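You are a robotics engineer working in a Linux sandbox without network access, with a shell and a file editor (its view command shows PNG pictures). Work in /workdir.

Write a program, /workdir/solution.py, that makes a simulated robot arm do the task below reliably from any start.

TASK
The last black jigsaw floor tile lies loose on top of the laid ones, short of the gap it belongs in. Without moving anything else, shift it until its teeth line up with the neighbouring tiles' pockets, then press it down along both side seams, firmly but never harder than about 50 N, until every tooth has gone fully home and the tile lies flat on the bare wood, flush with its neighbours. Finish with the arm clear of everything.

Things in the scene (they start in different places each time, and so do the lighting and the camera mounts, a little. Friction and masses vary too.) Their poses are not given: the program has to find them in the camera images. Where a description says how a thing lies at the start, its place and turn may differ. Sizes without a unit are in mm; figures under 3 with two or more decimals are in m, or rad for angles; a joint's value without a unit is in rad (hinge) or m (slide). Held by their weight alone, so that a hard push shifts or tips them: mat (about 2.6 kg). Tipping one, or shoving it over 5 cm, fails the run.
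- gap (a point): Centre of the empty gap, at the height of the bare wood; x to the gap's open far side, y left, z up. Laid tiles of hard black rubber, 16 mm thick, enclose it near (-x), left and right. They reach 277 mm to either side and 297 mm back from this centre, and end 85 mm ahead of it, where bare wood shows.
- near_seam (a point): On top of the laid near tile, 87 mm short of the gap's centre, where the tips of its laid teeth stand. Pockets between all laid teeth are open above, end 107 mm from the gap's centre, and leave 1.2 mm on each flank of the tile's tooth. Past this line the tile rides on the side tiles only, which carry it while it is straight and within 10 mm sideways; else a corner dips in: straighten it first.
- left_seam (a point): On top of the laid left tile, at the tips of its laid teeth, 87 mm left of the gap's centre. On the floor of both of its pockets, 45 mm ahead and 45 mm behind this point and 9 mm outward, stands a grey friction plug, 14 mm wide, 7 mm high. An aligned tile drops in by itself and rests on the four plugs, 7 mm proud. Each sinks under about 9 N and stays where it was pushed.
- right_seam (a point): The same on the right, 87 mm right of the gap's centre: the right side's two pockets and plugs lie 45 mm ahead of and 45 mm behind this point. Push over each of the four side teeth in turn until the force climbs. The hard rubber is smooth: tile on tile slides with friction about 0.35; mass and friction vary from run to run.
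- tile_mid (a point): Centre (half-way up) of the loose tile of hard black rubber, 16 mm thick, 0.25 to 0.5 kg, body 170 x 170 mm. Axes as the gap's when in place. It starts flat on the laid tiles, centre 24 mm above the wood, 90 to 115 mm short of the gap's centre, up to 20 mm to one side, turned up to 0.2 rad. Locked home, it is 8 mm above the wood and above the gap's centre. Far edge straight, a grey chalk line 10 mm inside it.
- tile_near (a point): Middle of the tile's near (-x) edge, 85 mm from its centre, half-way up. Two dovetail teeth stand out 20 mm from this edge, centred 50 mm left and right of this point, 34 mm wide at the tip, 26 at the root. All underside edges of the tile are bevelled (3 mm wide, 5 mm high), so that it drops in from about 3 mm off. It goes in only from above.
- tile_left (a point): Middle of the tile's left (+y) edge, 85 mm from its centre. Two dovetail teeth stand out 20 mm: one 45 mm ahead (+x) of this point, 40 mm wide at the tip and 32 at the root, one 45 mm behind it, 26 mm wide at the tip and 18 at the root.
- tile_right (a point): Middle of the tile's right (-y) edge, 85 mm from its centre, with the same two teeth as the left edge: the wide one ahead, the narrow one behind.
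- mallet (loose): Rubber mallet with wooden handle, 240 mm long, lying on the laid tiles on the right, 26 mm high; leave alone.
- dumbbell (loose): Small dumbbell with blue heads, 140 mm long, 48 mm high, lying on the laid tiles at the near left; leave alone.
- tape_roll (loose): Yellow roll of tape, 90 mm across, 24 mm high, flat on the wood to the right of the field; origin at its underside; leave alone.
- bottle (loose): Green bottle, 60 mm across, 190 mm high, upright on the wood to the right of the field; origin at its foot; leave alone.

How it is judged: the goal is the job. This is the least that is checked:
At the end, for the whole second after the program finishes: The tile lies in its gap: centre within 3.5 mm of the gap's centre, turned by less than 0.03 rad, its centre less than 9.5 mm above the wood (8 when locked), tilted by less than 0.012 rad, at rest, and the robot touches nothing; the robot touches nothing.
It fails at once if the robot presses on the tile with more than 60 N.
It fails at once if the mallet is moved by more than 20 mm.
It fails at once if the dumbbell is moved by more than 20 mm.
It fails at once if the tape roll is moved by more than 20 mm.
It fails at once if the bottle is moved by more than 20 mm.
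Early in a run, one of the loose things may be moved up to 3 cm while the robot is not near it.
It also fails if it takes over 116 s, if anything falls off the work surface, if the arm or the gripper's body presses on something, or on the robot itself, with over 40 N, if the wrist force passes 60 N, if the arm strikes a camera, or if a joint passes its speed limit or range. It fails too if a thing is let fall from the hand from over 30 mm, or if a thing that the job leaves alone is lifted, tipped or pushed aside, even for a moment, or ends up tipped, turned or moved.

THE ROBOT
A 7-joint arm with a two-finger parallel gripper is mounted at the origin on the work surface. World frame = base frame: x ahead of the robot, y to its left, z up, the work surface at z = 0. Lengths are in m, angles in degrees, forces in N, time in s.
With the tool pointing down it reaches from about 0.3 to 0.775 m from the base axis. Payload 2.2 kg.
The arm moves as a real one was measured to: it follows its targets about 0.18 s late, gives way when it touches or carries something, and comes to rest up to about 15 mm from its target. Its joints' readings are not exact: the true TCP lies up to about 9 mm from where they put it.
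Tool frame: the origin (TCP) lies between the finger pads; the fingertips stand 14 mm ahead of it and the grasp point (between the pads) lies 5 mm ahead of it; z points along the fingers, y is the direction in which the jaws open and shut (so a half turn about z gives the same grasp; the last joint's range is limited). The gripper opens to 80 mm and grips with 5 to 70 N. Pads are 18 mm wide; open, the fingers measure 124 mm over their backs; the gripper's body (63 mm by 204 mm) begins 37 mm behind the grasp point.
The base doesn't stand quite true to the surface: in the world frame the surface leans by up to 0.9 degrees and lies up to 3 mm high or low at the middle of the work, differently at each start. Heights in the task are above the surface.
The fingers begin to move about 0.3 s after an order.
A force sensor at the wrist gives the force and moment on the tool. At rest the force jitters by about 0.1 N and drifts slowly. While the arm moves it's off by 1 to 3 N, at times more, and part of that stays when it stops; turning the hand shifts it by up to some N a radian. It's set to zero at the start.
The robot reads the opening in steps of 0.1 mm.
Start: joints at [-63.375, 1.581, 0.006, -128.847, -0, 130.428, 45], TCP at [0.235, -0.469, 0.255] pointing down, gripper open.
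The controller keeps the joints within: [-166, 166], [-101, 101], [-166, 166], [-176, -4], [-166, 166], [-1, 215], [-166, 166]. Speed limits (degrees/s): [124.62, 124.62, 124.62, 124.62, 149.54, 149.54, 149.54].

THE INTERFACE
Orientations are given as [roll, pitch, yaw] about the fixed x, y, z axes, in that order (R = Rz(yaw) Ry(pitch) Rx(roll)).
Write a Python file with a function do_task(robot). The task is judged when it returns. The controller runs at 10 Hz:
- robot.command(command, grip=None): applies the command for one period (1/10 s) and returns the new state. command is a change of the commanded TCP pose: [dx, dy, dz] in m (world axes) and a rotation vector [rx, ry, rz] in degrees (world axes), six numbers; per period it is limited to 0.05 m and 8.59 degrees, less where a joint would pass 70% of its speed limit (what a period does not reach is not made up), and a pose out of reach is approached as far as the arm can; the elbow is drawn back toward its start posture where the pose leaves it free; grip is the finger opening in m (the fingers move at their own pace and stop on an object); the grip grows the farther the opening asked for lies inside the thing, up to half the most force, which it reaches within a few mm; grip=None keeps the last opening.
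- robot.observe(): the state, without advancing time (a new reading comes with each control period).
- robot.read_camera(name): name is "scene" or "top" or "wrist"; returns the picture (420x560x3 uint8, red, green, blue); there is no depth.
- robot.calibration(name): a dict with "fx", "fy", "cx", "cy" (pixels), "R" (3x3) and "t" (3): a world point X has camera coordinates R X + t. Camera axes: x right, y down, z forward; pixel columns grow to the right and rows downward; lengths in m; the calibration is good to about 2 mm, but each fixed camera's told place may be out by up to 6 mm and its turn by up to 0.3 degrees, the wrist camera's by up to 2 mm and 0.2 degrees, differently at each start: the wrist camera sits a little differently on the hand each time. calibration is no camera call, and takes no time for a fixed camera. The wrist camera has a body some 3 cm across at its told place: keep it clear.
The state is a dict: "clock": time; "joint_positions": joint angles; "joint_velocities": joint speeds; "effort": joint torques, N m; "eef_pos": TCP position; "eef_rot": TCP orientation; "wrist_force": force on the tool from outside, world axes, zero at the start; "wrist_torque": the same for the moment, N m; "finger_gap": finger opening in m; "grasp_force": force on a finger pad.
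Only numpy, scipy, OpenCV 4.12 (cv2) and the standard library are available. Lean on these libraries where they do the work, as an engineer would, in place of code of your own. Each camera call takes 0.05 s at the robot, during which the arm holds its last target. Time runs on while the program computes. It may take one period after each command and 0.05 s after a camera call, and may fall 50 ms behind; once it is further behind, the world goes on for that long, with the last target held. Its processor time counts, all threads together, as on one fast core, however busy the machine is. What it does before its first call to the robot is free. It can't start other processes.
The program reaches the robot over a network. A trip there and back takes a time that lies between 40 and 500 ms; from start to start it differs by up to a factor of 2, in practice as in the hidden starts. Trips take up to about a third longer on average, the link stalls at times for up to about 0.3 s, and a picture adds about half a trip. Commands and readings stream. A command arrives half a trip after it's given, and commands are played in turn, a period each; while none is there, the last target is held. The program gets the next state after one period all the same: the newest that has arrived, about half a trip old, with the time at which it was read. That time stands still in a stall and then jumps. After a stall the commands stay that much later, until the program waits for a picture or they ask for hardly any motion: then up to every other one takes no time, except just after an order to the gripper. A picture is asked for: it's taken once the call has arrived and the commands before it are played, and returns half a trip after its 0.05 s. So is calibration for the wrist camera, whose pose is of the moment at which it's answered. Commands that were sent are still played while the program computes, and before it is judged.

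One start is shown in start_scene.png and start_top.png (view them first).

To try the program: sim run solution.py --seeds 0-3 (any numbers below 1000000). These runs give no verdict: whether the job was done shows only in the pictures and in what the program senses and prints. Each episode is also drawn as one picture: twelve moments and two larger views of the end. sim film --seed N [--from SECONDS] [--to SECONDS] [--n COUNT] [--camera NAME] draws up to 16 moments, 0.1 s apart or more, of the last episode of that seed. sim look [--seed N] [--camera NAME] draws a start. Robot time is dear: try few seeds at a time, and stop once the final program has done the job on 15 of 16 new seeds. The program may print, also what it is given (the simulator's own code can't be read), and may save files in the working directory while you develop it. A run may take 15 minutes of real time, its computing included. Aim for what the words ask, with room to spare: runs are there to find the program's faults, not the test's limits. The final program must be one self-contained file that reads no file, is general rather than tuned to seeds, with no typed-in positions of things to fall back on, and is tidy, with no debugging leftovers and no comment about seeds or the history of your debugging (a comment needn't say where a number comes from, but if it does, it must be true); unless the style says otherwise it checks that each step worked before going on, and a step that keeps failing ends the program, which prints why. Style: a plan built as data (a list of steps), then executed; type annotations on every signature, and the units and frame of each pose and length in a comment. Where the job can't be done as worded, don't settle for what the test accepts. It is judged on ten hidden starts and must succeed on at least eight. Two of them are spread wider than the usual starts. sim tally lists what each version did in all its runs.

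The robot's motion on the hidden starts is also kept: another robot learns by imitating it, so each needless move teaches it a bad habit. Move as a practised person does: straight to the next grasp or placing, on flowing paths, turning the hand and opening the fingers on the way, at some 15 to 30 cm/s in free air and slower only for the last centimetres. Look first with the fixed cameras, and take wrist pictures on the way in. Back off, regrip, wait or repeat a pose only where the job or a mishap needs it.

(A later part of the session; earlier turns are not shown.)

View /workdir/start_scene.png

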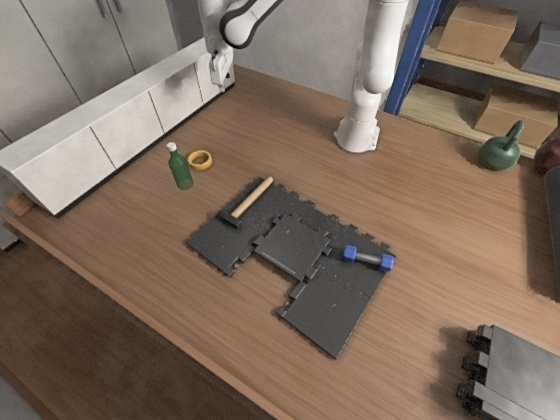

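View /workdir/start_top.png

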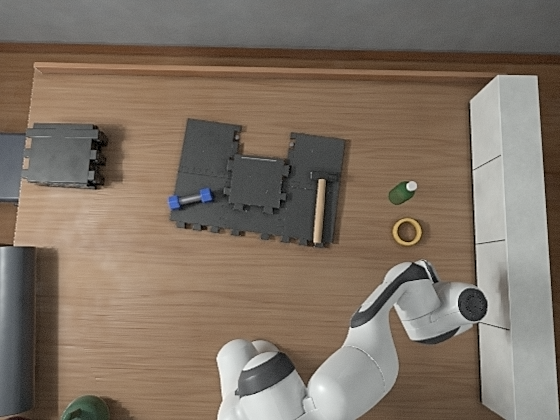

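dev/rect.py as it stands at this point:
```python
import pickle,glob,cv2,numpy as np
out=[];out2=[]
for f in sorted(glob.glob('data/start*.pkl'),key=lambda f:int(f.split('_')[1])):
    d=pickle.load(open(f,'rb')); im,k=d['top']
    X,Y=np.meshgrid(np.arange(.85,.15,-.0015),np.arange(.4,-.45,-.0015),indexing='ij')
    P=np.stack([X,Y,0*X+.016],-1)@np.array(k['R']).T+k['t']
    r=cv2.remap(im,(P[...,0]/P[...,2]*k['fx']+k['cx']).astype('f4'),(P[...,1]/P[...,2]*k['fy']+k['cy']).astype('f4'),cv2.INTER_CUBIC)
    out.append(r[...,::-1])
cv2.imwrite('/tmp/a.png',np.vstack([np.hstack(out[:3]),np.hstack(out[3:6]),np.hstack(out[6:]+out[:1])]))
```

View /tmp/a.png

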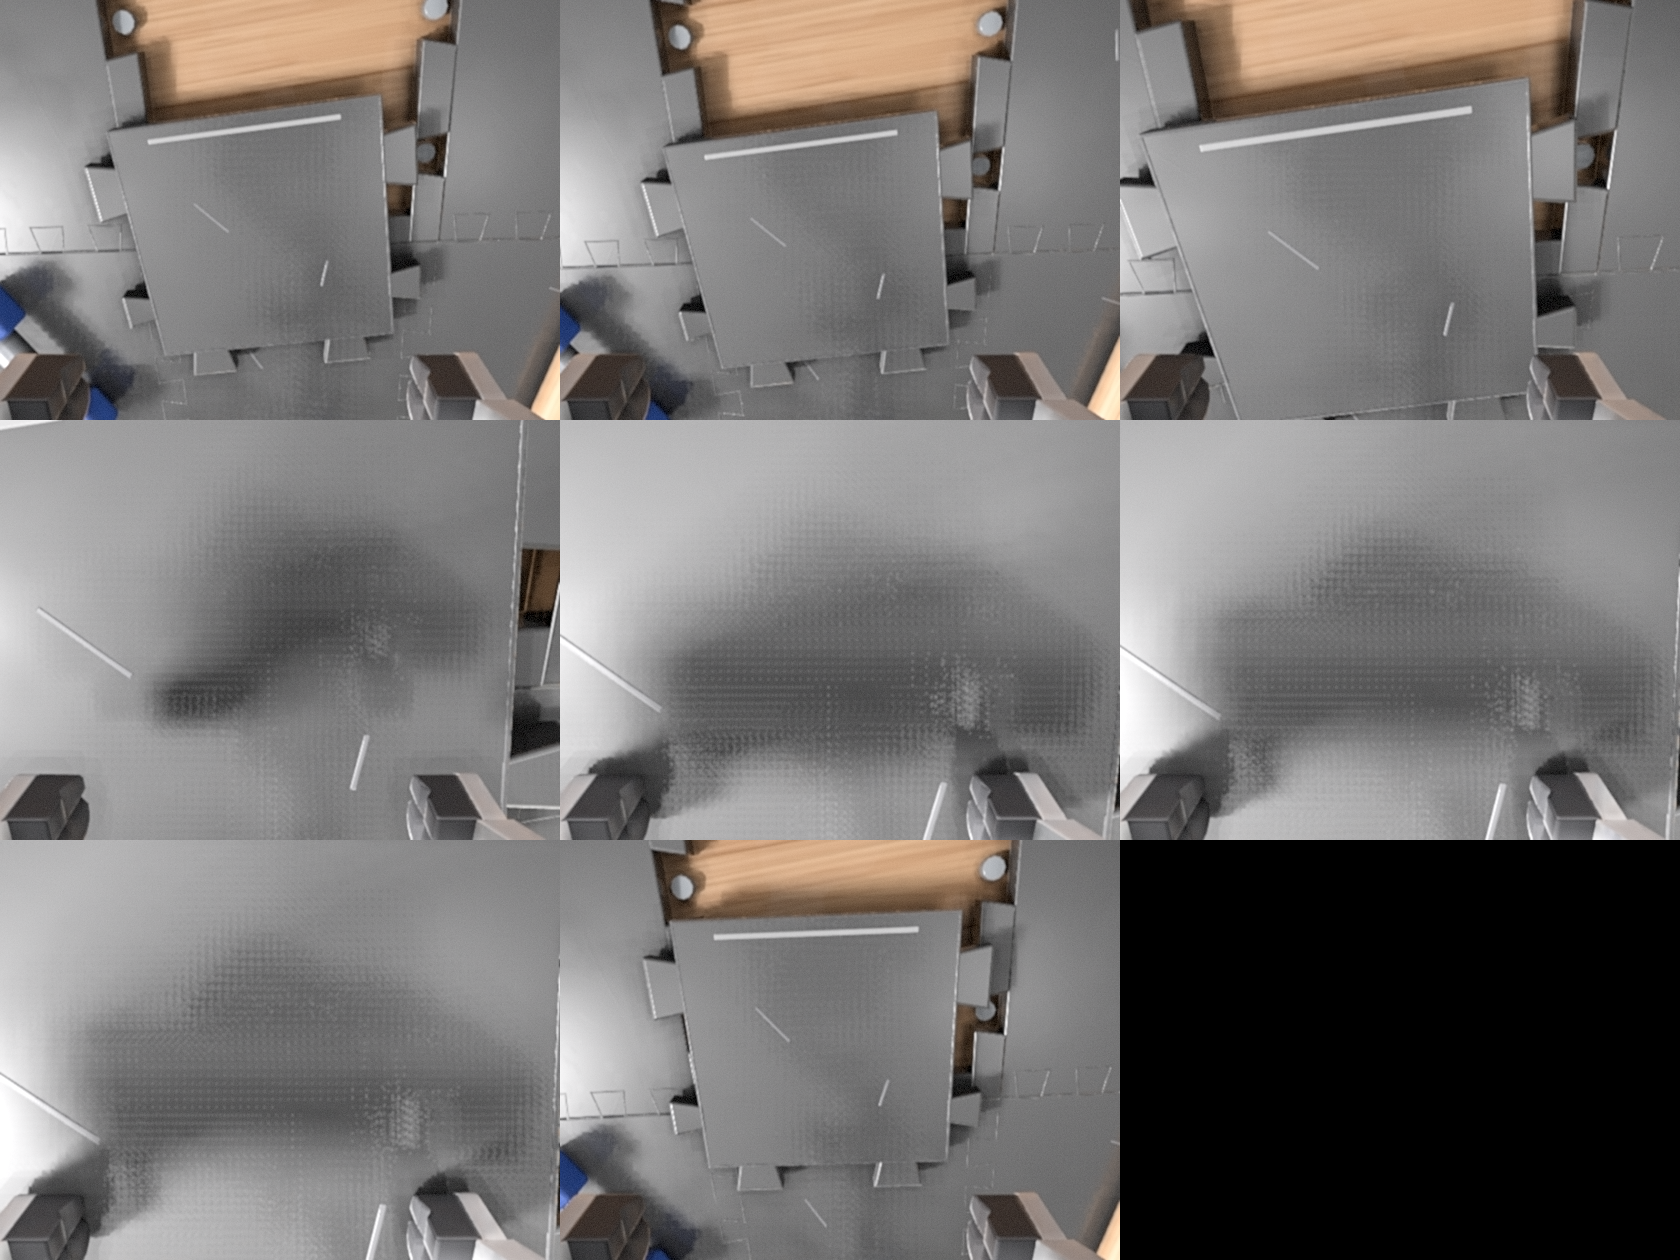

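```bash
cd /workdir; cat > dev/model.py <<'E'
import numpy as np,pickle,cv2
from scipy.optimize import least_squares
np.set_printoptions(precision=2,suppress=True,linewidth=200)
DH=[(0,.333,0),(0,0,-90),(0,.316,90),(.0825,0,90),(-.0825,.384,-90),(0,0,90),(.088,0,90)]
def fk(q,L=.2104):
    T=np.eye(4);ax=[]
    for (a,d,al),t in zip(DH,q):
        al=np.radians(al);ca,sa,c,s=np.cos(al),np.sin(al),np.cos(t),np.sin(t)
        T=T@np.array([[c,-s,0,a],[s*ca,c*ca,-sa,-d*sa],[s*sa,c*sa,ca,d*ca],[0,0,0,1]]);ax.append((T[:3,2],T[:3,3]))
    p=T[:3,3]+L*T[:3,2]
    return p,T[:3,:3],np.array([np.r_[np.cross(z,p-o),z] for z,o in ax]).T
log,pics,g=pickle.load(open('data/exp1.pkl','rb'))
s=[l for l in log if abs(l[2]['clock']-13.22)<.02][0][2];q=np.radians(s['joint_positions']);print(s['joint_positions'],fk(q)[0]*1e3,s['eef_pos']*1e3)
Kq=np.diag([40,30,50,25,35,25,10.])
for kx in(400,750):
  for Lk in (.107,.2104):
    J=fk(q)[2];Jk=fk(q,Lk)[2];C=J@np.linalg.inv(Jk.T@np.diag([kx]*3+[15]*3)@Jk+Kq)@J.T
    for F in([-6.5,0,20.2],[.9,0,17.2],[-6.3,.5,19.8]):
        d=C@np.r_[F,0,0,0];print(kx,Lk,F,d[:3]*1e3,np.degrees(d[3:]))
for r in(.5,.58,.66,.72,.77):
    f=lambda v:np.r_[fk([0,v[0],0,v[1],0,v[2],.785])[0][[0,2]]-[r,.04],fk([0,v[0],0,v[1],0,v[2],.785])[1][0,2]]
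    v=least_squares(f,[.5,-2,2.5]).x;q=[0,v[0],0,v[1],0,v[2],.785]
    for Lk in (.107,.2104):
        J=fk(q)[2];Jk=fk(q,Lk)[2];C=J@np.linalg.inv(Jk.T@np.diag([400]*3+[15]*3)@Jk+Kq)@J.T
        print(r,Lk,'Fz',C[[0,2],2]*1e3,np.degrees(C[4,2]).round(3),'Fx',C[[0,2],0]*1e3,np.degrees(C[4,0]).round(3),'Fy',C[1,1]*1e3,np.degrees(C[3,1]))
im=pics[2][1]
f=im.astype('f4');w=(f[...,0]-f[...,2])/(f.sum(-1)+10)
o=np.vstack([im[:230,:,::-1],cv2.cvtColor(np.clip(w*700+50,0,255).astype('u1'),cv2.COLOR_GRAY2BGR)[:230]])
cv2.imwrite('/tmp/a.png',cv2.resize(o,None,fx=3,fy=3,interpolation=cv2.INTER_CUBIC))
E
python3 dev/model.py
```

View /tmp/a.png

```text
[  -5.19   32.36    1.8  -119.     -2.7   151.72   51.9 ] [583.7  -33.69  48.6 ] [583.67 -33.66  53.4 ]
400 0.107 [-6.5, 0, 20.2] [-0.01 -1.13 32.21] [-0.24 -0.81 -0.01]
400 0.107 [0.9, 0, 17.2] [12.99 -0.81 31.6 ] [-0.23 -2.36  0.01]
400 0.107 [-6.3, 0.5, 19.8] [ 0.15  0.07 31.6 ] [-0.18 -0.81  0.01]
400 0.2104 [-6.5, 0, 20.2] [-0.76 -0.75 32.01] [-0.21 -0.76 -0.01]
400 0.2104 [0.9, 0, 17.2] [ 9.29 -0.45 30.21] [-0.2  -1.71  0.01]
400 0.2104 [-6.3, 0.5, 19.8] [-0.62  0.32 31.39] [-0.18 -0.75  0.02]
750 0.107 [-6.5, 0, 20.2] [-2.88 -0.55 20.03] [-0.15 -0.09 -0.  ]
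750 0.107 [0.9, 0, 17.2] [ 6.49 -0.42 19.02] [-0.14 -1.35  0.01]
750 0.107 [-6.3, 0.5, 19.8] [-2.72  0.16 19.64] [-0.1  -0.1   0.01]
750 0.2104 [-6.5, 0, 20.2] [-2.6  -0.3  20.18] [-0.13 -0.27 -0.  ]
750 0.2104 [0.9, 0, 17.2] [ 4.11 -0.18 18.39] [-0.12 -0.89  0.01]
750 0.2104 [-6.3, 0.5, 19.8] [-2.47  0.31 19.79] [-0.11 -0.27  0.01]
0.5 0.107 Fz [0.68 1.62] -0.134 Fx [2.16 0.68] -0.258 Fy 2.1906365976227904 0.07394287962469444
0.5 0.2104 Fz [0.46 1.54] -0.101 Fx [1.66 0.46] -0.16 Fy 2.0100809208533774 0.04933497115680226
0.58 0.107 Fz [0.65 1.79] -0.122 Fx [2.04 0.65] -0.261 Fy 2.3499223736973884 0.10123648951880873
0.58 0.2104 Fz [0.46 1.72] -0.09 Fx [1.56 0.46] -0.167 Fy 2.1052060545849116 0.05808375214963573
0.66 0.107 Fz [0.64 1.91] -0.11 Fx [1.86 0.64] -0.267 Fy 2.469858625823067 0.13009722641078592
0.66 0.2104 Fz [0.47 1.85] -0.079 Fx [1.41 0.47] -0.178 Fy 2.163888546050549 0.06368587141120126
0.72 0.107 Fz [0.63 1.99] -0.103 Fx [1.67 0.63] -0.274 Fy 2.5386694478033336 0.15311627421564125
0.72 0.2104 Fz [0.48 1.93] -0.072 Fx [1.26 0.48] -0.191 Fy 2.1893478392815697 0.06572318025806025
0.77 0.107 Fz [0.63 2.05] -0.1 Fx [1.4  0.63] -0.28 Fy 2.579311878277328 0.1739989983051953
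0.77 0.2104 Fz [0.49 1.99] -0.068 Fx [1.06 0.49] -0.204 Fy 2.196669952147117 0.06526875381857428
```

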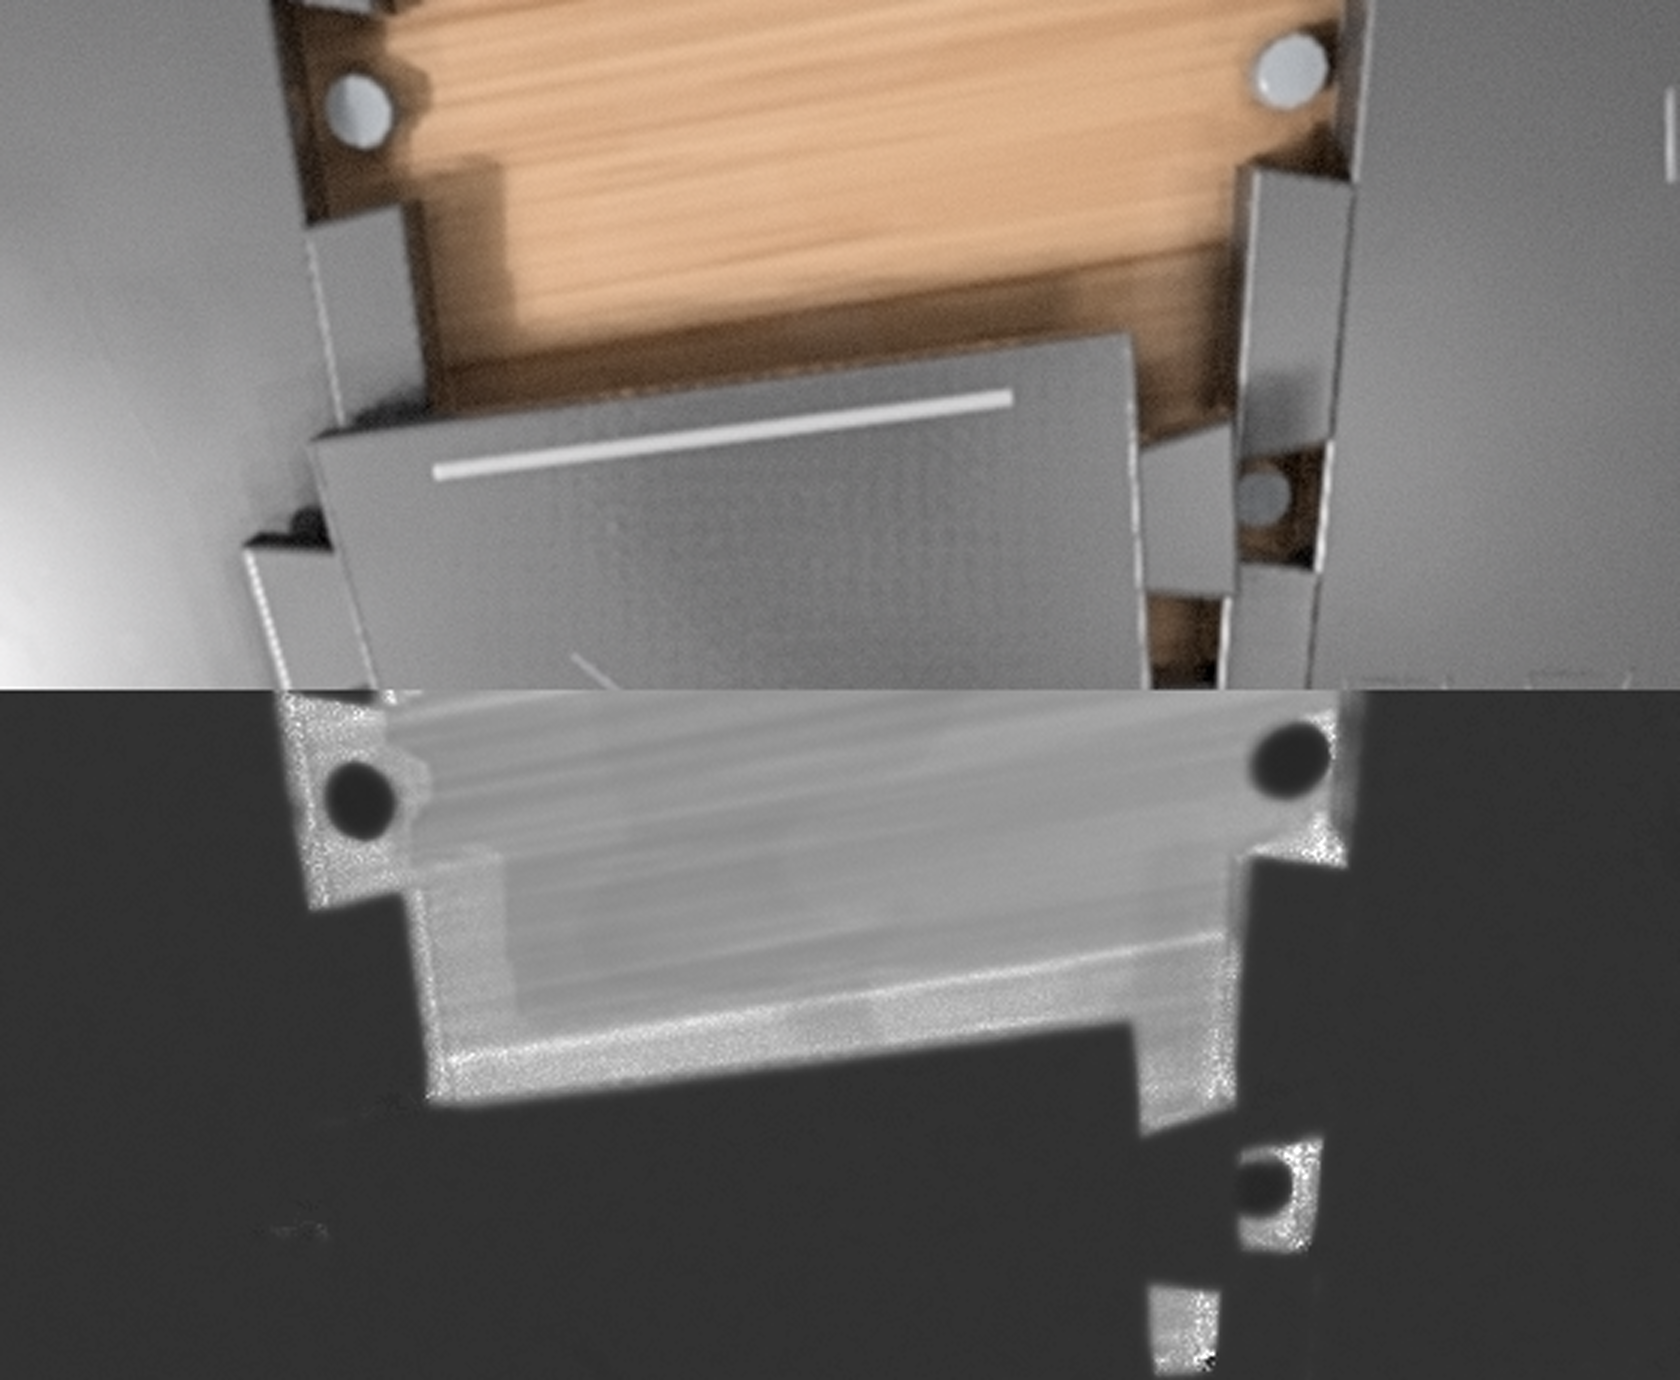

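```bash
cd /workdir; cat > solution.py <<'E'
"""Slide the last jigsaw floor tile into its gap with two fingertips and press it home.

Units: m, rad, N and s unless a comment says otherwise. A pose is a 4x4 matrix.
Frames:
  world  the robot's base frame, as its joint readings give it.
  gap    origin on the wood at the gap's centre; x to its open side, y left, z up.
  tile   origin under the loose tile's centre; axes as the gap's when it is in place.
  tips   origin midway between the fingertips; x to the wrist camera, y along the jaws, z up.
"""
from __future__ import annotations

from dataclasses import dataclass
from functools import partial
from typing import Any, Callable

import cv2
import numpy as np
from scipy.ndimage import gaussian_filter1d
from scipy.optimize import least_squares
from scipy.spatial.transform import Rotation

Array = np.ndarray
Template = Callable[[Array, Array], Array]

# ---- Geometry (m) ----
THICKNESS = 0.016
HALF_BODY = 0.085                       # tile frame: centre to body edge
PLUG_HEIGHT = 0.007
CHALK_X, CHALK_HALF_WIDTH, CHALK_HALF_LENGTH = 0.075, 0.0015, 0.060     # tile frame
SEAM = 0.087                            # gap frame: centre to the tips of the laid teeth
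MAT_BACK, MAT_SIDE = 0.277, 0.277       # gap frame: extent of the laid tiles, outer teeth aside
# Left halves of the top faces' outlines, anticlockwise: (x, y) in m, tile and gap frame.
TILE_HALF = 1e-3 * np.array([
    (85, 85), (61, 85), (65, 105), (25, 105), (29, 85), (-36, 85), (-32, 105), (-58, 105),
    (-54, 85), (-85, 85), (-85, 63), (-105, 67), (-105, 33), (-85, 37)])
MAT_HALF = 1e-3 * np.array([
    (-87, 87), (-55.6, 87), (-59.6, 107), (-30.4, 107), (-34.4, 87), (27.4, 87), (23.4, 107),
    (66.6, 107), (62.6, 87), (85, 87), (85, 277)])

# ---- Robot ----
PERIOD = 0.1                            # s
TIP_LENGTH = 0.014                      # m, TCP to fingertips
SENSOR_HEIGHT = 0.22                    # m, fingertips to the point the wrist moment refers to
OPEN, SHUT = 0.080, 0.003               # m, finger openings
# How far the hand gives per N on the fingertips. Axes: outward from the base, left, up.
GIVE = 1e-3 * np.array([[1.4, 0.0, 0.45], [0.0, 2.15, 0.0], [0.45, 0.0, 1.95]])      # m/N
TWIST = np.radians([[0.0, 0.06, 0.0], [-0.18, 0.0, -0.08], [0.0, 0.0, 0.0]])         # rad/N
TURN_LAG = np.radians(1.2)              # rad, by which the hand trails while turning the tile

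# ---- The job ----
LOOK = (-0.065, 0.0, 0.20)              # m, gap frame: fingertips for the wrist picture
LOOK_PITCH = np.radians(-15.0)          # rad, gap frame: tips the camera toward the far edge
HOLD_X = 0.005                          # m, tile frame: where the fingertips hold the tile
HOLD_FORCE = 15.0                       # N, downward while shifting
DRAG_FORCE = 6.5                        # N, expected sliding friction under HOLD_FORCE
STRAIGHT_BY = -0.092                    # m, gap frame: x of the tile's centre when straightened
PRESS_X, PRESS_Y = 0.045, 0.078         # m, gap frame: |x| and |y| of the side teeth's roots
PRESS_FORCE, HOME_FORCE, FORCE_LIMIT = 35.0, 28.0, 46.0     # N: aimed at, enough, too much
HOP_HEIGHT = 0.045                      # m, gap frame: fingertips between presses
CLEAR_HEIGHT = 0.13                     # m, gap frame: fingertips at the end
TRIES = 3
TIME_LIMIT = 95.0                       # s, after which no step is tried again


class StepFailed(Exception):
    """A step's check did not pass."""


# ======================================================================== geometry

def pose(x: float = 0.0, y: float = 0.0, z: float = 0.0,
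         roll: float = 0.0, pitch: float = 0.0, yaw: float = 0.0) -> Array:
    """Pose from a position (m) and angles about the fixed x, y, z axes (rad)."""
    matrix = np.eye(4)
    matrix[:3, :3] = Rotation.from_euler("xyz", [roll, pitch, yaw]).as_matrix()
    matrix[:3, 3] = x, y, z
    return matrix


def coordinates(matrix: Array) -> Array:
    """The inverse of pose(): x, y, z (m), roll, pitch, yaw (rad)."""
    return np.r_[matrix[:3, 3], Rotation.from_matrix(matrix[:3, :3]).as_euler("xyz")]


def inverse(matrix: Array) -> Array:
    return np.linalg.inv(matrix)


def ease(duration: float) -> Array:
    """Progress from 0 to 1, one value a period, starting and ending at rest; duration in s."""
    count = max(2, int(np.ceil(duration / PERIOD)))
    u = np.arange(1, count + 1) / count
    return u * u * (3 - 2 * u)


def mirrored(half: Array) -> Array:
    """The right-hand counterpart of a left-hand outline, running the same way round."""
    return half[::-1] * (1, -1)


def edge_samples(line: Array, spacing: float) -> Array:
    """Rows of (x, y, outward nx, ny) along an anticlockwise polyline; lengths in m."""
    rows = []
    for start, end in zip(line[:-1], line[1:]):
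        length = np.linalg.norm(end - start)
        along = (end - start) / length
        count = max(1, round(length / spacing))
        rows += [(*(start + along * length * (i + 0.5) / count), along[1], -along[0])
                 for i in range(count)]
    return np.array(rows)


TILE_OUTLINE = np.vstack([TILE_HALF, mirrored(TILE_HALF), TILE_HALF[:1]])
CHALK_CORNERS = (CHALK_X, 0.0) + np.array([(1, -1), (1, 1), (-1, 1), (-1, -1), (1, -1)]) * (
    CHALK_HALF_WIDTH, CHALK_HALF_LENGTH)
CHALK_SIDES = np.vstack([edge_samples(CHALK_CORNERS[i:i + 2], 0.004) for i in (0, 2)])
CHALK_ENDS = np.vstack([edge_samples(CHALK_CORNERS[i:i + 2], 0.0003)[2:-2] for i in (1, 3)])
TILE_EDGES = np.vstack([edge_samples(TILE_OUTLINE, 0.004), CHALK_SIDES, CHALK_ENDS])
MAT_EDGES = np.vstack([edge_samples(MAT_HALF, 0.003), edge_samples(mirrored(MAT_HALF), 0.003)])


# ======================================================================== vision

@dataclass(frozen=True)
class Picture:
    rgb: Array              # float32, 0..255
    projection: Array       # 3x4, world (m) to pixels

    def pixels(self, frame: Array, xy: Array) -> Array:
        """Pixels of points (m) in the z = 0 plane of a frame (world pose)."""
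        homography = (self.projection @ frame)[:, [0, 1, 3]]
        points = xy @ homography[:, :2].T + homography[:, 2]
        return points[..., :2] / points[..., 2:]

    def sample(self, channel: Array, frame: Array, xy: Array, outside: float = 0.0) -> Array:
        """A channel's values at a 2-D grid of such points."""
        return cv2.remap(channel, self.pixels(frame, xy).astype(np.float32), None,
                         cv2.INTER_LINEAR, borderValue=outside)

    def greyness(self) -> Array:
        """+1 on colourless things such as the rubber, -1 on the wood."""
        smooth = cv2.GaussianBlur(self.rgb, (0, 0), 0.8)
        warmth = (smooth[..., 0] - smooth[..., 2]) / (smooth.sum(axis=2) + 10)
        levels = np.clip(warmth * 1200, 0, 255).astype(np.uint8)
        threshold, _ = cv2.threshold(levels, 0, 255, cv2.THRESH_OTSU)
        return np.where(levels <= threshold, 1, -1).astype(np.float32)

    def chalkiness(self, width: int) -> Array:
        """0..1: how much a stripe up to `width` pixels wide outshines its surroundings."""
        blue = cv2.GaussianBlur(self.rgb[..., 2], (0, 0), 0.8)
        ground = cv2.morphologyEx(blue, cv2.MORPH_OPEN, np.ones((width, width), np.uint8))
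        return np.clip((blue - ground) / 40, 0, 1)


def take_picture(robot: Any, name: str) -> Picture:
    rgb = np.asarray(robot.read_camera(name), np.float32)
    lens = robot.calibration(name)
    intrinsics = np.array([[lens["fx"], 0, lens["cx"]], [0, lens["fy"], lens["cy"]], [0, 0, 1]])
    return Picture(rgb, intrinsics @ np.column_stack([lens["R"], lens["t"]]))


def grid(half: float, cell: float) -> Array:
    """Square grid of (x, y) points in m, centred on the origin."""
    count = round(half / cell)
    axis = np.arange(-count, count + 1) * cell
    return np.stack(np.meshgrid(axis, axis, indexing="ij"), axis=-1)


def search(picture: Picture, channel: Array, frame: Array, template: Template, size: float,
           span: float, turn: float, cell: float) -> tuple[Array, float]:
    """World pose at which a flat template best matches a channel, and the match's share.

    The template reaches `size` (m) from its origin. It is tried within `span` (m) and `turn`
    (rad) of `frame` (world pose), in steps of `cell` (m).
    """
    view = picture.sample(channel, frame, grid(size + span, cell))
    points = grid(size, cell)
    best = (-np.inf, frame)
    for yaw in np.linspace(-turn, turn, 2 * int(np.ceil(turn * size / cell / 1.5)) + 1):
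        local = points @ pose(yaw=yaw)[:2, :2]
        weights = template(local[..., 0], local[..., 1]).astype(np.float32)
        scores = cv2.matchTemplate(view, weights, cv2.TM_CCORR) / np.abs(weights).sum()
        index = np.array(np.unravel_index(scores.argmax(), scores.shape))
        if scores.max() > best[0]:
            shift = (index - (len(scores) - 1) / 2) * cell
            best = (float(scores.max()), frame @ pose(*shift, yaw=yaw))
    return best[1], best[0]


def whole_mat(x: Array, y: Array) -> Array:
    """Greyness expected along the mat's outline; x, y in m, gap frame."""
    beyond = np.maximum.reduce([x - HALF_BODY, -x - MAT_BACK, np.abs(y) - MAT_SIDE,
                                np.minimum(x, SEAM - np.abs(y))])
    return -np.sign(beyond) * (np.abs(beyond) < 0.03)


def gap_mouth(x: Array, y: Array) -> Array:
    """Greyness expected round the uncovered part of the gap; x, y in m, gap frame."""
    side = np.where(np.abs(x - PRESS_X) < 0.02, SEAM + 0.02, SEAM)
    beyond = np.maximum(x - HALF_BODY, side - np.abs(y))
    return -np.sign(beyond) * ((np.abs(beyond) < 0.012) & (x > 0.01) & (np.abs(y) < 0.125))


def chalk_line(x: Array, y: Array) -> Array:
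    """Chalkiness expected on and round the line; x, y in m from its middle, tile axes."""
    on = (np.abs(x) < CHALK_HALF_WIDTH) & (np.abs(y) < CHALK_HALF_LENGTH)
    near = (np.abs(x) < 4 * CHALK_HALF_WIDTH) & (np.abs(y) < CHALK_HALF_LENGTH + 0.008)
    return np.where(on, 1.0, -0.25 * near)


def find_edges(picture: Picture, frame: Array, samples: Array,
               reach: float) -> tuple[Array, Array]:
    """The samples of a face (at world pose `frame`) whose edge shows within `reach` (m),
    and the pixels at which it does."""
    # Top faces are lighter or greyer than the walls, shadows and wood beside them.
    face = 2.2 * picture.rgb[..., 2] - 1.2 * picture.rgb[..., 0]
    step = 0.0002
    offsets = np.arange(-reach, reach + step / 2, step)
    points = samples[:, None, :2] + offsets[None, :, None] * samples[:, None, 2:]
    profiles = picture.sample(face, frame, points, outside=np.nan)
    fall = -gaussian_filter1d(profiles, 2.0, axis=1, order=1, mode="nearest")
    peak = np.nan_to_num(fall).argmax(axis=1)
    rows = np.arange(len(samples))
    seen = (fall[rows, peak] > 2.0) & (peak > 0) & (peak < len(offsets) - 1)
    return samples[seen], picture.pixels(frame, points[rows, peak])[seen]


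def edge_errors(picture: Picture, frame: Array, samples: Array, pixels: Array) -> Array:
    """Outward distance (m) of the pixels from their samples, on the face at `frame`."""
    homography = inverse((picture.projection @ frame)[:, [0, 1, 3]])
    points = pixels @ homography[:, :2].T + homography[:, 2]
    return np.sum((points[:, :2] / points[:, 2:] - samples[:, :2]) * samples[:, 2:], axis=1)


def uncovered_mat_edges(picture: Picture, mat_top: Array, tile_top: Array) -> Array:
    """The mat's edge samples that the loose tile does not hide; both poses in the world."""
    cover = picture.pixels(tile_top, TILE_OUTLINE).astype(np.float32)
    distance = [cv2.pointPolygonTest(cover, (float(u), float(v)), True)
                for u, v in picture.pixels(mat_top, MAT_EDGES[:, :2])]
    return MAT_EDGES[np.array(distance) < -4]


def fit_scene(picture: Picture, gap: Array, tile: Array) -> tuple[Array, Array, int]:
    """Refine the gap's pose (world) and the tile's (gap frame) on the edges of both.

    Also returns the number of edge samples that agree, for whichever has fewer.
    """
    # How far off the first guess may be: gap x, y, z, roll, pitch, yaw; tile x, y, z, yaw.
    spread = np.array([0.01, 0.01, 0.01, 0.01, 0.01, 0.05, 0.01, 0.01, 0.0005, 0.05])
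    noise = 0.0004                      # m, of one edge sample
    top = pose(z=THICKNESS)

    def tops(change: Array) -> tuple[Array, Array]:
        moved = gap @ pose(*change[:6])
        return moved @ top, moved @ tile @ pose(*change[6:9], yaw=change[9]) @ top

    def errors(change: Array, edges: list[tuple[Array, Array]]) -> list[Array]:
        return [edge_errors(picture, frame, *found) / noise
                for frame, found in zip(tops(change), edges)]

    def residuals(scaled: Array, edges: list[tuple[Array, Array]]) -> Array:
        return np.concatenate([*errors(scaled * spread, edges), scaled])

    scaled = np.zeros(len(spread))
    for reach in (0.005, 0.003, 0.0016):
        mat_top, tile_top = tops(scaled * spread)
        mat_edges = uncovered_mat_edges(picture, mat_top, tile_top)
        edges = [find_edges(picture, mat_top, mat_edges, reach),
                 find_edges(picture, tile_top, TILE_EDGES, reach)]
        scaled = least_squares(residuals, scaled, loss="soft_l1", args=(edges,), max_nfev=15).x
    mat_top, tile_top = tops(scaled * spread)
    support = min(int(np.sum(np.abs(e) < 2)) for e in errors(scaled * spread, edges))
    return mat_top @ inverse(top), top @ inverse(mat_top) @ tile_top @ inverse(top), support


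def chalk_turn(picture: Picture, tile_top: Array) -> float | None:
    """Yaw (rad) of the tile from its expected top face (world pose), seen from close by."""
    line, share = search(picture, picture.chalkiness(25), tile_top @ pose(CHALK_X), chalk_line,
                         size=0.07, span=0.012, turn=0.2, cell=0.001)
    frame = line @ pose(-CHALK_X)
    samples, pixels = find_edges(picture, frame, CHALK_SIDES, 0.002)
    if share < 0.15 or len(samples) < 20:
        return None
    fit = least_squares(
        lambda p: edge_errors(picture, frame @ pose(p[0], yaw=p[1]), samples, pixels),
        np.zeros(2), loss="soft_l1", f_scale=0.0003)
    return float(coordinates(inverse(tile_top) @ frame)[5] + fit.x[1])


# ======================================================================== the arm

TOOL_IN_TIPS = pose(z=TIP_LENGTH, roll=np.pi)


class Arm:
    """Streams fingertip poses, offset so that the yielding arm exerts a wanted force."""

    def __init__(self, robot: Any) -> None:
        self.robot = robot
        self.state = robot.observe()
        self.aim = self.tips()              # world pose wanted for the fingertips
        self.load = np.zeros(3)             # N, world axes: force wanted on the fingertips
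        self.sent = self.aim @ TOOL_IN_TIPS     # world pose commanded for the TCP
        self.zero = np.zeros(6)             # N and N m, world axes: the sensor's offset

    def tips(self) -> Array:
        """World pose of the fingertips by the latest reading."""
        tool = pose(*self.state["eef_pos"], *np.radians(self.state["eef_rot"]))
        return tool @ inverse(TOOL_IN_TIPS)

    def wrench(self) -> Array:
        """Force (N) and moment about the sensor (N m) on the hand, world axes."""
        return np.r_[self.state["wrist_force"], self.state["wrist_torque"]] - self.zero

    def tare(self) -> None:
        self.zero += self.wrench()

    def pressure(self) -> float:
        """Force with which the hand presses down, N."""
        return float(self.wrench()[2])

    def imbalance(self) -> float:
        """Moment (N m) about the tips' x axis: positive if the left finger bears more."""
        axes, wrench = self.tips()[:3, :3], self.wrench()
        return float(axes[:, 0] @ (wrench[3:] + np.cross(SENSOR_HEIGHT * axes[:, 2], wrench[:3])))

    def send(self, aim: Array, load: Array, grip: float | None = None) -> None:
        """One period toward a fingertip pose (world) with a force on the tips (N, world)."""
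        radial = pose(yaw=np.arctan2(aim[1, 3], aim[0, 3]))[:3, :3]
        local = radial.T @ load
        target = aim @ TOOL_IN_TIPS
        target[:3, 3] -= radial @ GIVE @ local
        target[:3, :3] = Rotation.from_rotvec(-radial @ TWIST @ local).as_matrix() @ target[:3, :3]
        turn = Rotation.from_matrix(target[:3, :3] @ self.sent[:3, :3].T).as_rotvec(degrees=True)
        self.state = self.robot.command(np.r_[target[:3, 3] - self.sent[:3, 3], turn], grip)
        self.aim, self.load, self.sent = aim, load, target

    def hold(self) -> None:
        self.send(self.aim, self.load)

    def unload(self) -> None:
        """Take the force off the fingertips, leaving them where they are."""
        load, start, end = self.load, coordinates(self.aim), coordinates(self.tips())
        if load.any():
            for u in ease(0.2 + np.linalg.norm(load) / 90):
                self.send(pose(*(start + u * (end - start))), (1 - u) * load)

    def glide(self, frame: Array, points: list[Array], speed: float,
              grip: float | None = None) -> None:
        """Move in free air on a Bezier curve at a mean speed (m/s), without a stop on the way.

        `points` are coordinates() in `frame` (world pose): the curve's handles, then its end.
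        """
        handles = np.array([coordinates(inverse(frame) @ self.aim), *points])
        curve = np.repeat(handles[None], 50, axis=0)
        share = np.linspace(0, 1, len(curve))[:, None, None]
        while curve.shape[1] > 1:
            curve = (1 - share) * curve[:, :-1] + share * curve[:, 1:]
        curve = curve[:, 0]
        distance = np.r_[0, np.cumsum(np.linalg.norm(np.diff(curve[:, :3], axis=0), axis=1))]
        for u in ease(0.3 + distance[-1] / speed):
            point = [np.interp(u * distance[-1], distance, column) for column in curve.T]
            self.send(frame @ pose(*point), np.zeros(3), grip)


# ======================================================================== the job

class Job:
    """What is known of the scene, and the actions that the plan's steps name."""

    def __init__(self, robot: Any) -> None:
        self.robot = robot
        self.arm = Arm(robot)
        self.gap = np.eye(4)                # world pose of the gap frame
        self.tile = np.eye(4)               # gap frame: the tile when last seen
        self.hold = np.eye(4)               # tile frame: the fingertips while they hold it
        self.roll = 0.0                     # rad, gap frame: hand roll that loads both fingers
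        self.moved = False                  # whether the tile has been shifted yet

    def hand(self) -> Array:
        """coordinates() of the fingertips in the gap frame."""
        return coordinates(inverse(self.gap) @ self.arm.tips())

    def held_tile(self) -> Array:
        """x, y, z (m) and yaw (rad) of the tile under the fingertips, gap frame."""
        x, y, z, _, _, yaw = self.hand()
        return coordinates(pose(x, y, z, yaw=yaw) @ inverse(self.hold))[[0, 1, 2, 5]]

    def steer(self, place: Array, drag: Array, force: float = HOLD_FORCE) -> None:
        """One period of holding the tile, evening out the load on the two fingers.

        `place` is its x, y (m) and yaw (rad), `drag` the push on it (x, y in N), gap frame.
        """
        if self.arm.pressure() > 5.0:
            self.roll = float(np.clip(self.roll + 0.004 * self.arm.imbalance(), -0.06, 0.06))
        aim = pose(*place[:2], THICKNESS, yaw=place[2]) @ self.hold @ pose(roll=self.roll)
        self.arm.send(self.gap @ aim, self.gap[:3, :3] @ np.r_[-drag, force])

    def find_gap(self) -> None:
        """Find the mat anywhere in the arm's reach with a fixed camera."""
        reach = pose(0.55, 0.0, THICKNESS)  # world: middle of the searched area
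        for name in ("top", "scene"):
            picture = take_picture(self.robot, name)
            mat_top, share = search(picture, picture.greyness(), reach, whole_mat,
                                    size=0.38, span=0.3, turn=0.7, cell=0.005)
            if share > 0.55:
                self.gap = mat_top @ pose(z=-THICKNESS)
                return
        raise StepFailed("neither fixed camera shows the mat")

    def look(self) -> None:
        """Measure the gap and the tile in one wrist picture from above them."""
        self.arm.unload()
        view = np.r_[LOOK, 0.0, LOOK_PITCH, 0.0]
        self.arm.glide(self.gap, [view], speed=0.26, grip=OPEN)
        for _ in range(2):
            self.arm.hold()
        picture = take_picture(self.robot, "wrist")
        gap = self.gap
        if not self.moved:
            mat_top, _ = search(picture, picture.greyness(), gap @ pose(z=THICKNESS), gap_mouth,
                                size=0.15, span=0.03, turn=0.05, cell=0.0015)
            gap = mat_top @ pose(z=-THICKNESS)
        line, _ = search(picture, picture.chalkiness(11), gap @ pose(0.015, z=2 * THICKNESS),
                         chalk_line, size=0.07, span=0.09, turn=0.4, cell=0.001)
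        tile = inverse(gap) @ line @ pose(-CHALK_X, z=-THICKNESS)
        gap, tile, support = fit_scene(picture, gap, tile)
        if support < 30:
            raise StepFailed("the wrist picture does not show the gap's and the tile's edges")
        self.gap, self.tile = gap, tile

    def land(self) -> None:
        """Set both fingertips on the tile and lean on it."""
        x, y, _, _, _, yaw = coordinates(self.tile @ pose(HOLD_X))
        top = 2 * THICKNESS
        self.arm.glide(self.gap, [np.array([x, y, top + 0.06, 0, 0, yaw]),
                                  np.array([x, y, top + 0.012, 0, 0, yaw])], speed=0.2)
        self.arm.tare()
        z = top + 0.012
        while self.arm.pressure() < 4.0:
            if z < top - 0.04:
                raise StepFailed("the fingers did not meet the tile")
            z -= 0.003
            self.arm.send(self.gap @ pose(x, y, z, yaw=yaw), np.zeros(3))
        self.gap = self.gap @ pose(z=self.hand()[2] - top)
        x, y, _, _, _, yaw = self.hand()
        self.hold = inverse(self.tile) @ pose(x, y, top, yaw=yaw)
        self.hold[2, 3] = THICKNESS
        self.roll, self.moved = 0.0, True
        place = coordinates(self.tile)[[0, 1, 5]]
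        force = (top - coordinates(inverse(self.gap) @ self.arm.aim)[2]) / GIVE[2, 2]
        for u in ease(0.5):
            self.steer(place, np.zeros(2), force + u * (HOLD_FORCE - force))

    def straighten(self) -> None:
        """Turn the tile square and centre it while the near tile still carries it."""
        start = coordinates(self.tile)[[0, 1, 5]]
        change = np.array([max(start[0], STRAIGHT_BY), 0.0, 0.0]) - start
        travel = np.hypot(np.linalg.norm(change[:2]), 0.05 * change[2]) + 0.002
        drag = DRAG_FORCE * change[:2] / travel
        lead = np.array([0.0, 0.0, TURN_LAG * np.tanh(change[2] / TURN_LAG)])
        duration = 0.6 + max(np.linalg.norm(change[:2]) / 0.035, abs(change[2]) / 0.25)
        for u in ease(duration):
            ramp = min(1.0, 4 * u)
            self.steer(start + u * change + ramp * lead, ramp * drag)
        for _ in range(2):
            self.steer(start + change + lead, drag)
        picture = take_picture(self.robot, "wrist")
        self.arm.state = self.robot.observe()
        x, y, _, yaw = self.held_tile()
        slip = chalk_turn(picture, self.gap @ pose(x, y, 2 * THICKNESS, yaw=yaw))
        if slip is not None:
            self.hold = pose(yaw=-slip) @ self.hold
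            yaw += slip
        if abs(y) > 0.009 or abs(yaw) > 0.07:
            raise StepFailed(f"the tile is {1e3 * y:.0f} mm to the side, turned {yaw:.2f} rad")

    def slide_in(self) -> None:
        """Slide the tile along the gap's centre line until it drops onto the plugs."""
        x = self.held_tile()[0]
        drag = -(self.gap[:3, :3].T @ self.arm.load)[:2]
        drift, speed = np.zeros(2), 0.0
        while self.held_tile()[2] > PLUG_HEIGHT + 0.0025:
            at_x, at_y, _, at_yaw = self.held_tile()
            if at_x > 0.004 or x > 0.022:
                raise StepFailed("the tile did not drop into the gap")
            speed = min(speed + 0.015, np.clip(-1.6 * x, 0.008, 0.055))
            x += speed * PERIOD
            drag += 0.35 * (np.array([DRAG_FORCE, 0.0]) - drag)
            error = -np.array([at_y, at_yaw])
            drift += 0.07 * error
            self.steer(np.r_[x, drift + 0.4 * error], drag)

    def press(self, x: float, y: float) -> None:
        """Press the tile at x, y (m, gap frame) until it stands firm on the wood."""
        self.arm.unload()
        here = coordinates(inverse(self.gap) @ self.arm.aim)
        above = THICKNESS + PLUG_HEIGHT + 0.006
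        self.arm.glide(self.gap, [np.r_[here[:2], HOP_HEIGHT + 0.015, 0, 0, 0],
                                  np.array([x, y, HOP_HEIGHT + 0.015, 0, 0, 0]),
                                  np.array([x, y, above, 0, 0, 0])], speed=0.17, grip=SHUT)
        for z in np.linspace(above, THICKNESS, 4)[1:]:
            self.arm.send(self.gap @ pose(x, y, z), np.zeros(3))
        flush, up = self.arm.aim, self.gap[:3, 2]
        force = 0.0
        for _ in range(30):
            if self.arm.pressure() > HOME_FORCE:
                break
            force = min(force + 4.0, PRESS_FORCE)
            self.arm.send(flush, force * up)
        else:
            raise StepFailed(f"the force only climbed to {self.arm.pressure():.0f} N")
        proud = self.hand()[2] - THICKNESS
        if proud > 0.004:
            raise StepFailed(f"the tile stays {1e3 * proud:.1f} mm proud")

    def withdraw(self) -> None:
        """Lift the hand clear of everything."""
        self.arm.unload()
        here = coordinates(inverse(self.gap) @ self.arm.aim)
        if here[2] < CLEAR_HEIGHT:
            self.arm.glide(self.gap, [np.r_[here[:2], CLEAR_HEIGHT, here[3:]]], speed=0.22)
        for _ in range(20):
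            if self.hand()[2] > CLEAR_HEIGHT / 2:
                return
            self.arm.hold()
        raise StepFailed("the hand did not rise")


# ======================================================================== the plan

@dataclass(frozen=True)
class Step:
    name: str
    action: Callable[[Job], None]       # raises StepFailed if its check does not pass
    resume: str | None = None           # the step to go back to after a failure; default itself


PLAN = [
    Step("find the gap", Job.find_gap),
    Step("look", Job.look),
    Step("land", Job.land, resume="look"),
    Step("straighten", Job.straighten, resume="look"),
    Step("slide in", Job.slide_in, resume="look"),
    Step("press near left", partial(Job.press, x=-PRESS_X, y=PRESS_Y)),
    Step("press far left", partial(Job.press, x=PRESS_X, y=PRESS_Y)),
    Step("press far right", partial(Job.press, x=PRESS_X, y=-PRESS_Y)),
    Step("press near right", partial(Job.press, x=-PRESS_X, y=-PRESS_Y)),
    Step("withdraw", Job.withdraw),
]


def execute(plan: list[Step], job: Job) -> None:
    """Run the steps in order; a step that keeps failing ends the run with the hand lifted."""
    names = [step.name for step in plan]
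    failures = dict.fromkeys(names, 0)
    index = 0
    while index < len(plan):
        step = plan[index]
        try:
            step.action(job)
            index += 1
        except StepFailed as reason:
            failures[step.name] += 1
            print(f"'{step.name}' failed: {reason}")
            if failures[step.name] >= TRIES or job.arm.state["clock"] > TIME_LIMIT:
                print(f"Giving up at '{step.name}'.")
                job.withdraw()
                return
            index = names.index(step.resume or step.name)
    print("The tile is home.")


def do_task(robot: Any) -> None:
    execute(PLAN, Job(robot))
E
cat > dev/offline.py <<'E'
import sys;sys.path.insert(0,'/workdir')
import pickle,glob,time,numpy as np,cv2,solution as S
np.set_printoptions(precision=2,suppress=True,linewidth=200)
def pic(im,k):
    K=np.array([[k["fx"], 0, k["cx"]], [0, k["fy"], k["cy"]], [0, 0, 1]]);return S.Picture(im.astype('f4'),K@np.column_stack([k['R'],k['t']]))
def mm(T): return S.coordinates(T)*[1e3,1e3,1e3,57.3,57.3,57.3]
def draw(p,gap,tile,z=2):
    o=cv2.resize(p.rgb.astype('u1')[...,::-1],None,fx=z,fy=z,interpolation=cv2.INTER_CUBIC)
    for fr,E,c in((gap@S.pose(z=.016),S.MAT_EDGES,(0,255,0)),(gap@tile@S.pose(z=.016),S.TILE_EDGES,(0,0,255))):
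        for u in p.pixels(fr,E[:,:2]): cv2.circle(o,tuple(int(v) for v in np.round((u+.5)*z-.5)),1,c,-1)
    return o
if __name__=='__main__':
  for f in sorted(glob.glob('data/start*.pkl'),key=lambda f:int(f.split('_')[1])):
    d=pickle.load(open(f,'rb'))
    for c in('top','scene'):
        p=pic(*d[c]);t=time.process_time();T,sh=S.search(p,p.greyness(),S.pose(.55,0,.016),S.whole_mat,.38,.3,.7,.005);print(c,mm(T),round(sh,2),round(time.process_time()-t,2))
  log,pics,g=pickle.load(open('data/exp1.pkl','rb'));out=[]
  for i in (1,2,3):
    p=pic(*pics[i][1:3]);gap=S.pose(g[0],g[1],yaw=g[2]);t=time.process_time()
    T,sh=S.search(p,p.greyness(),gap@S.pose(z=.016),S.gap_mouth,.15,.03,.05,.0015);gap=T@S.pose(z=-.016)
    L,s2=S.search(p,p.chalkiness(11),gap@S.pose(.015,z=.032),S.chalk_line,.07,.09,.4,.001);tile=S.inverse(gap)@L@S.pose(-.075,z=-.016)
    print(mm(gap),mm(tile),sh,s2,time.process_time()-t);gap,tile,n=S.fit_scene(p,gap,tile);print(mm(gap),mm(tile),n,time.process_time()-t);out.append(draw(p,gap,tile,3))
  cv2.imwrite('/tmp/a.png',out[1])
E
python3 dev/offline.py
```

View /tmp/a.png

```text
top [690.   -50.    16.     0.     0.    -6.68] 0.84 0.17
scene [680.   -50.    16.     0.     0.    -6.68] 0.77 0.16
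top [635.   -40.    16.     0.     0.     5.57] 0.76 0.16
scene [645.   -50.    16.     0.     0.     6.69] 0.67 0.17
top [670.   -40.    16.     0.     0.    -5.57] 0.81 0.17
scene [665.   -35.    16.     0.     0.    -5.57] 0.77 0.17
top [680.  20.  16.   0.   0.   0.] 0.79 0.17
scene [685.    30.    16.     0.     0.     1.11] 0.74 0.18
top [650.    40.    16.     0.     0.    -5.57] 0.84 0.17
scene [645.    35.    16.     0.     0.    -5.57] 0.72 0.17
top [695.   -90.    16.     0.     0.    -3.34] 0.78 0.17
scene [695.   -90.    16.     0.     0.    -2.23] 0.72 0.16
top [655.   -60.    16.     0.     0.    -2.23] 0.77 0.16
scene [660.   -55.    16.     0.     0.    -2.23] 0.77 0.16
top [640.   -25.    16.     0.     0.    -4.46] 0.8 0.16
scene [635.   -15.    16.     0.     0.    -3.34] 0.71 0.16
[675.49 -53.04  -0.     0.     0.    -6.07] [-69.58  18.12  16.     0.     0.     6.03] 0.32991528511047363 0.4320993423461914 0.07615626900000017
[677.23 -54.3    8.89  -0.96  -0.12  -5.62] [-69.68  16.7   15.11   0.     0.     5.22] 50 0.11602615000000016
[663.9  -60.6   -0.     0.     0.    -4.64] [-65.85  19.27  16.     0.     0.     3.62] 0.3820672929286957 0.43530765175819397 0.07596315599999981
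[660.47 -58.58   9.98  -1.24  -0.29  -5.57] [-60.99  17.74  15.14   0.     0.     4.96] 45 0.11696289899999979
[658.07 -70.42  -0.     0.     0.    -4.64] [-61.85  40.27  16.     0.     0.     3.62] 0.15545690059661865 0.4534781873226166 0.07360905299999976
[660.39 -72.59   8.15  -0.61  -0.25  -4.33] [-62.17  38.4   17.23   0.     0.     3.77] 37 0.11483129699999983
```

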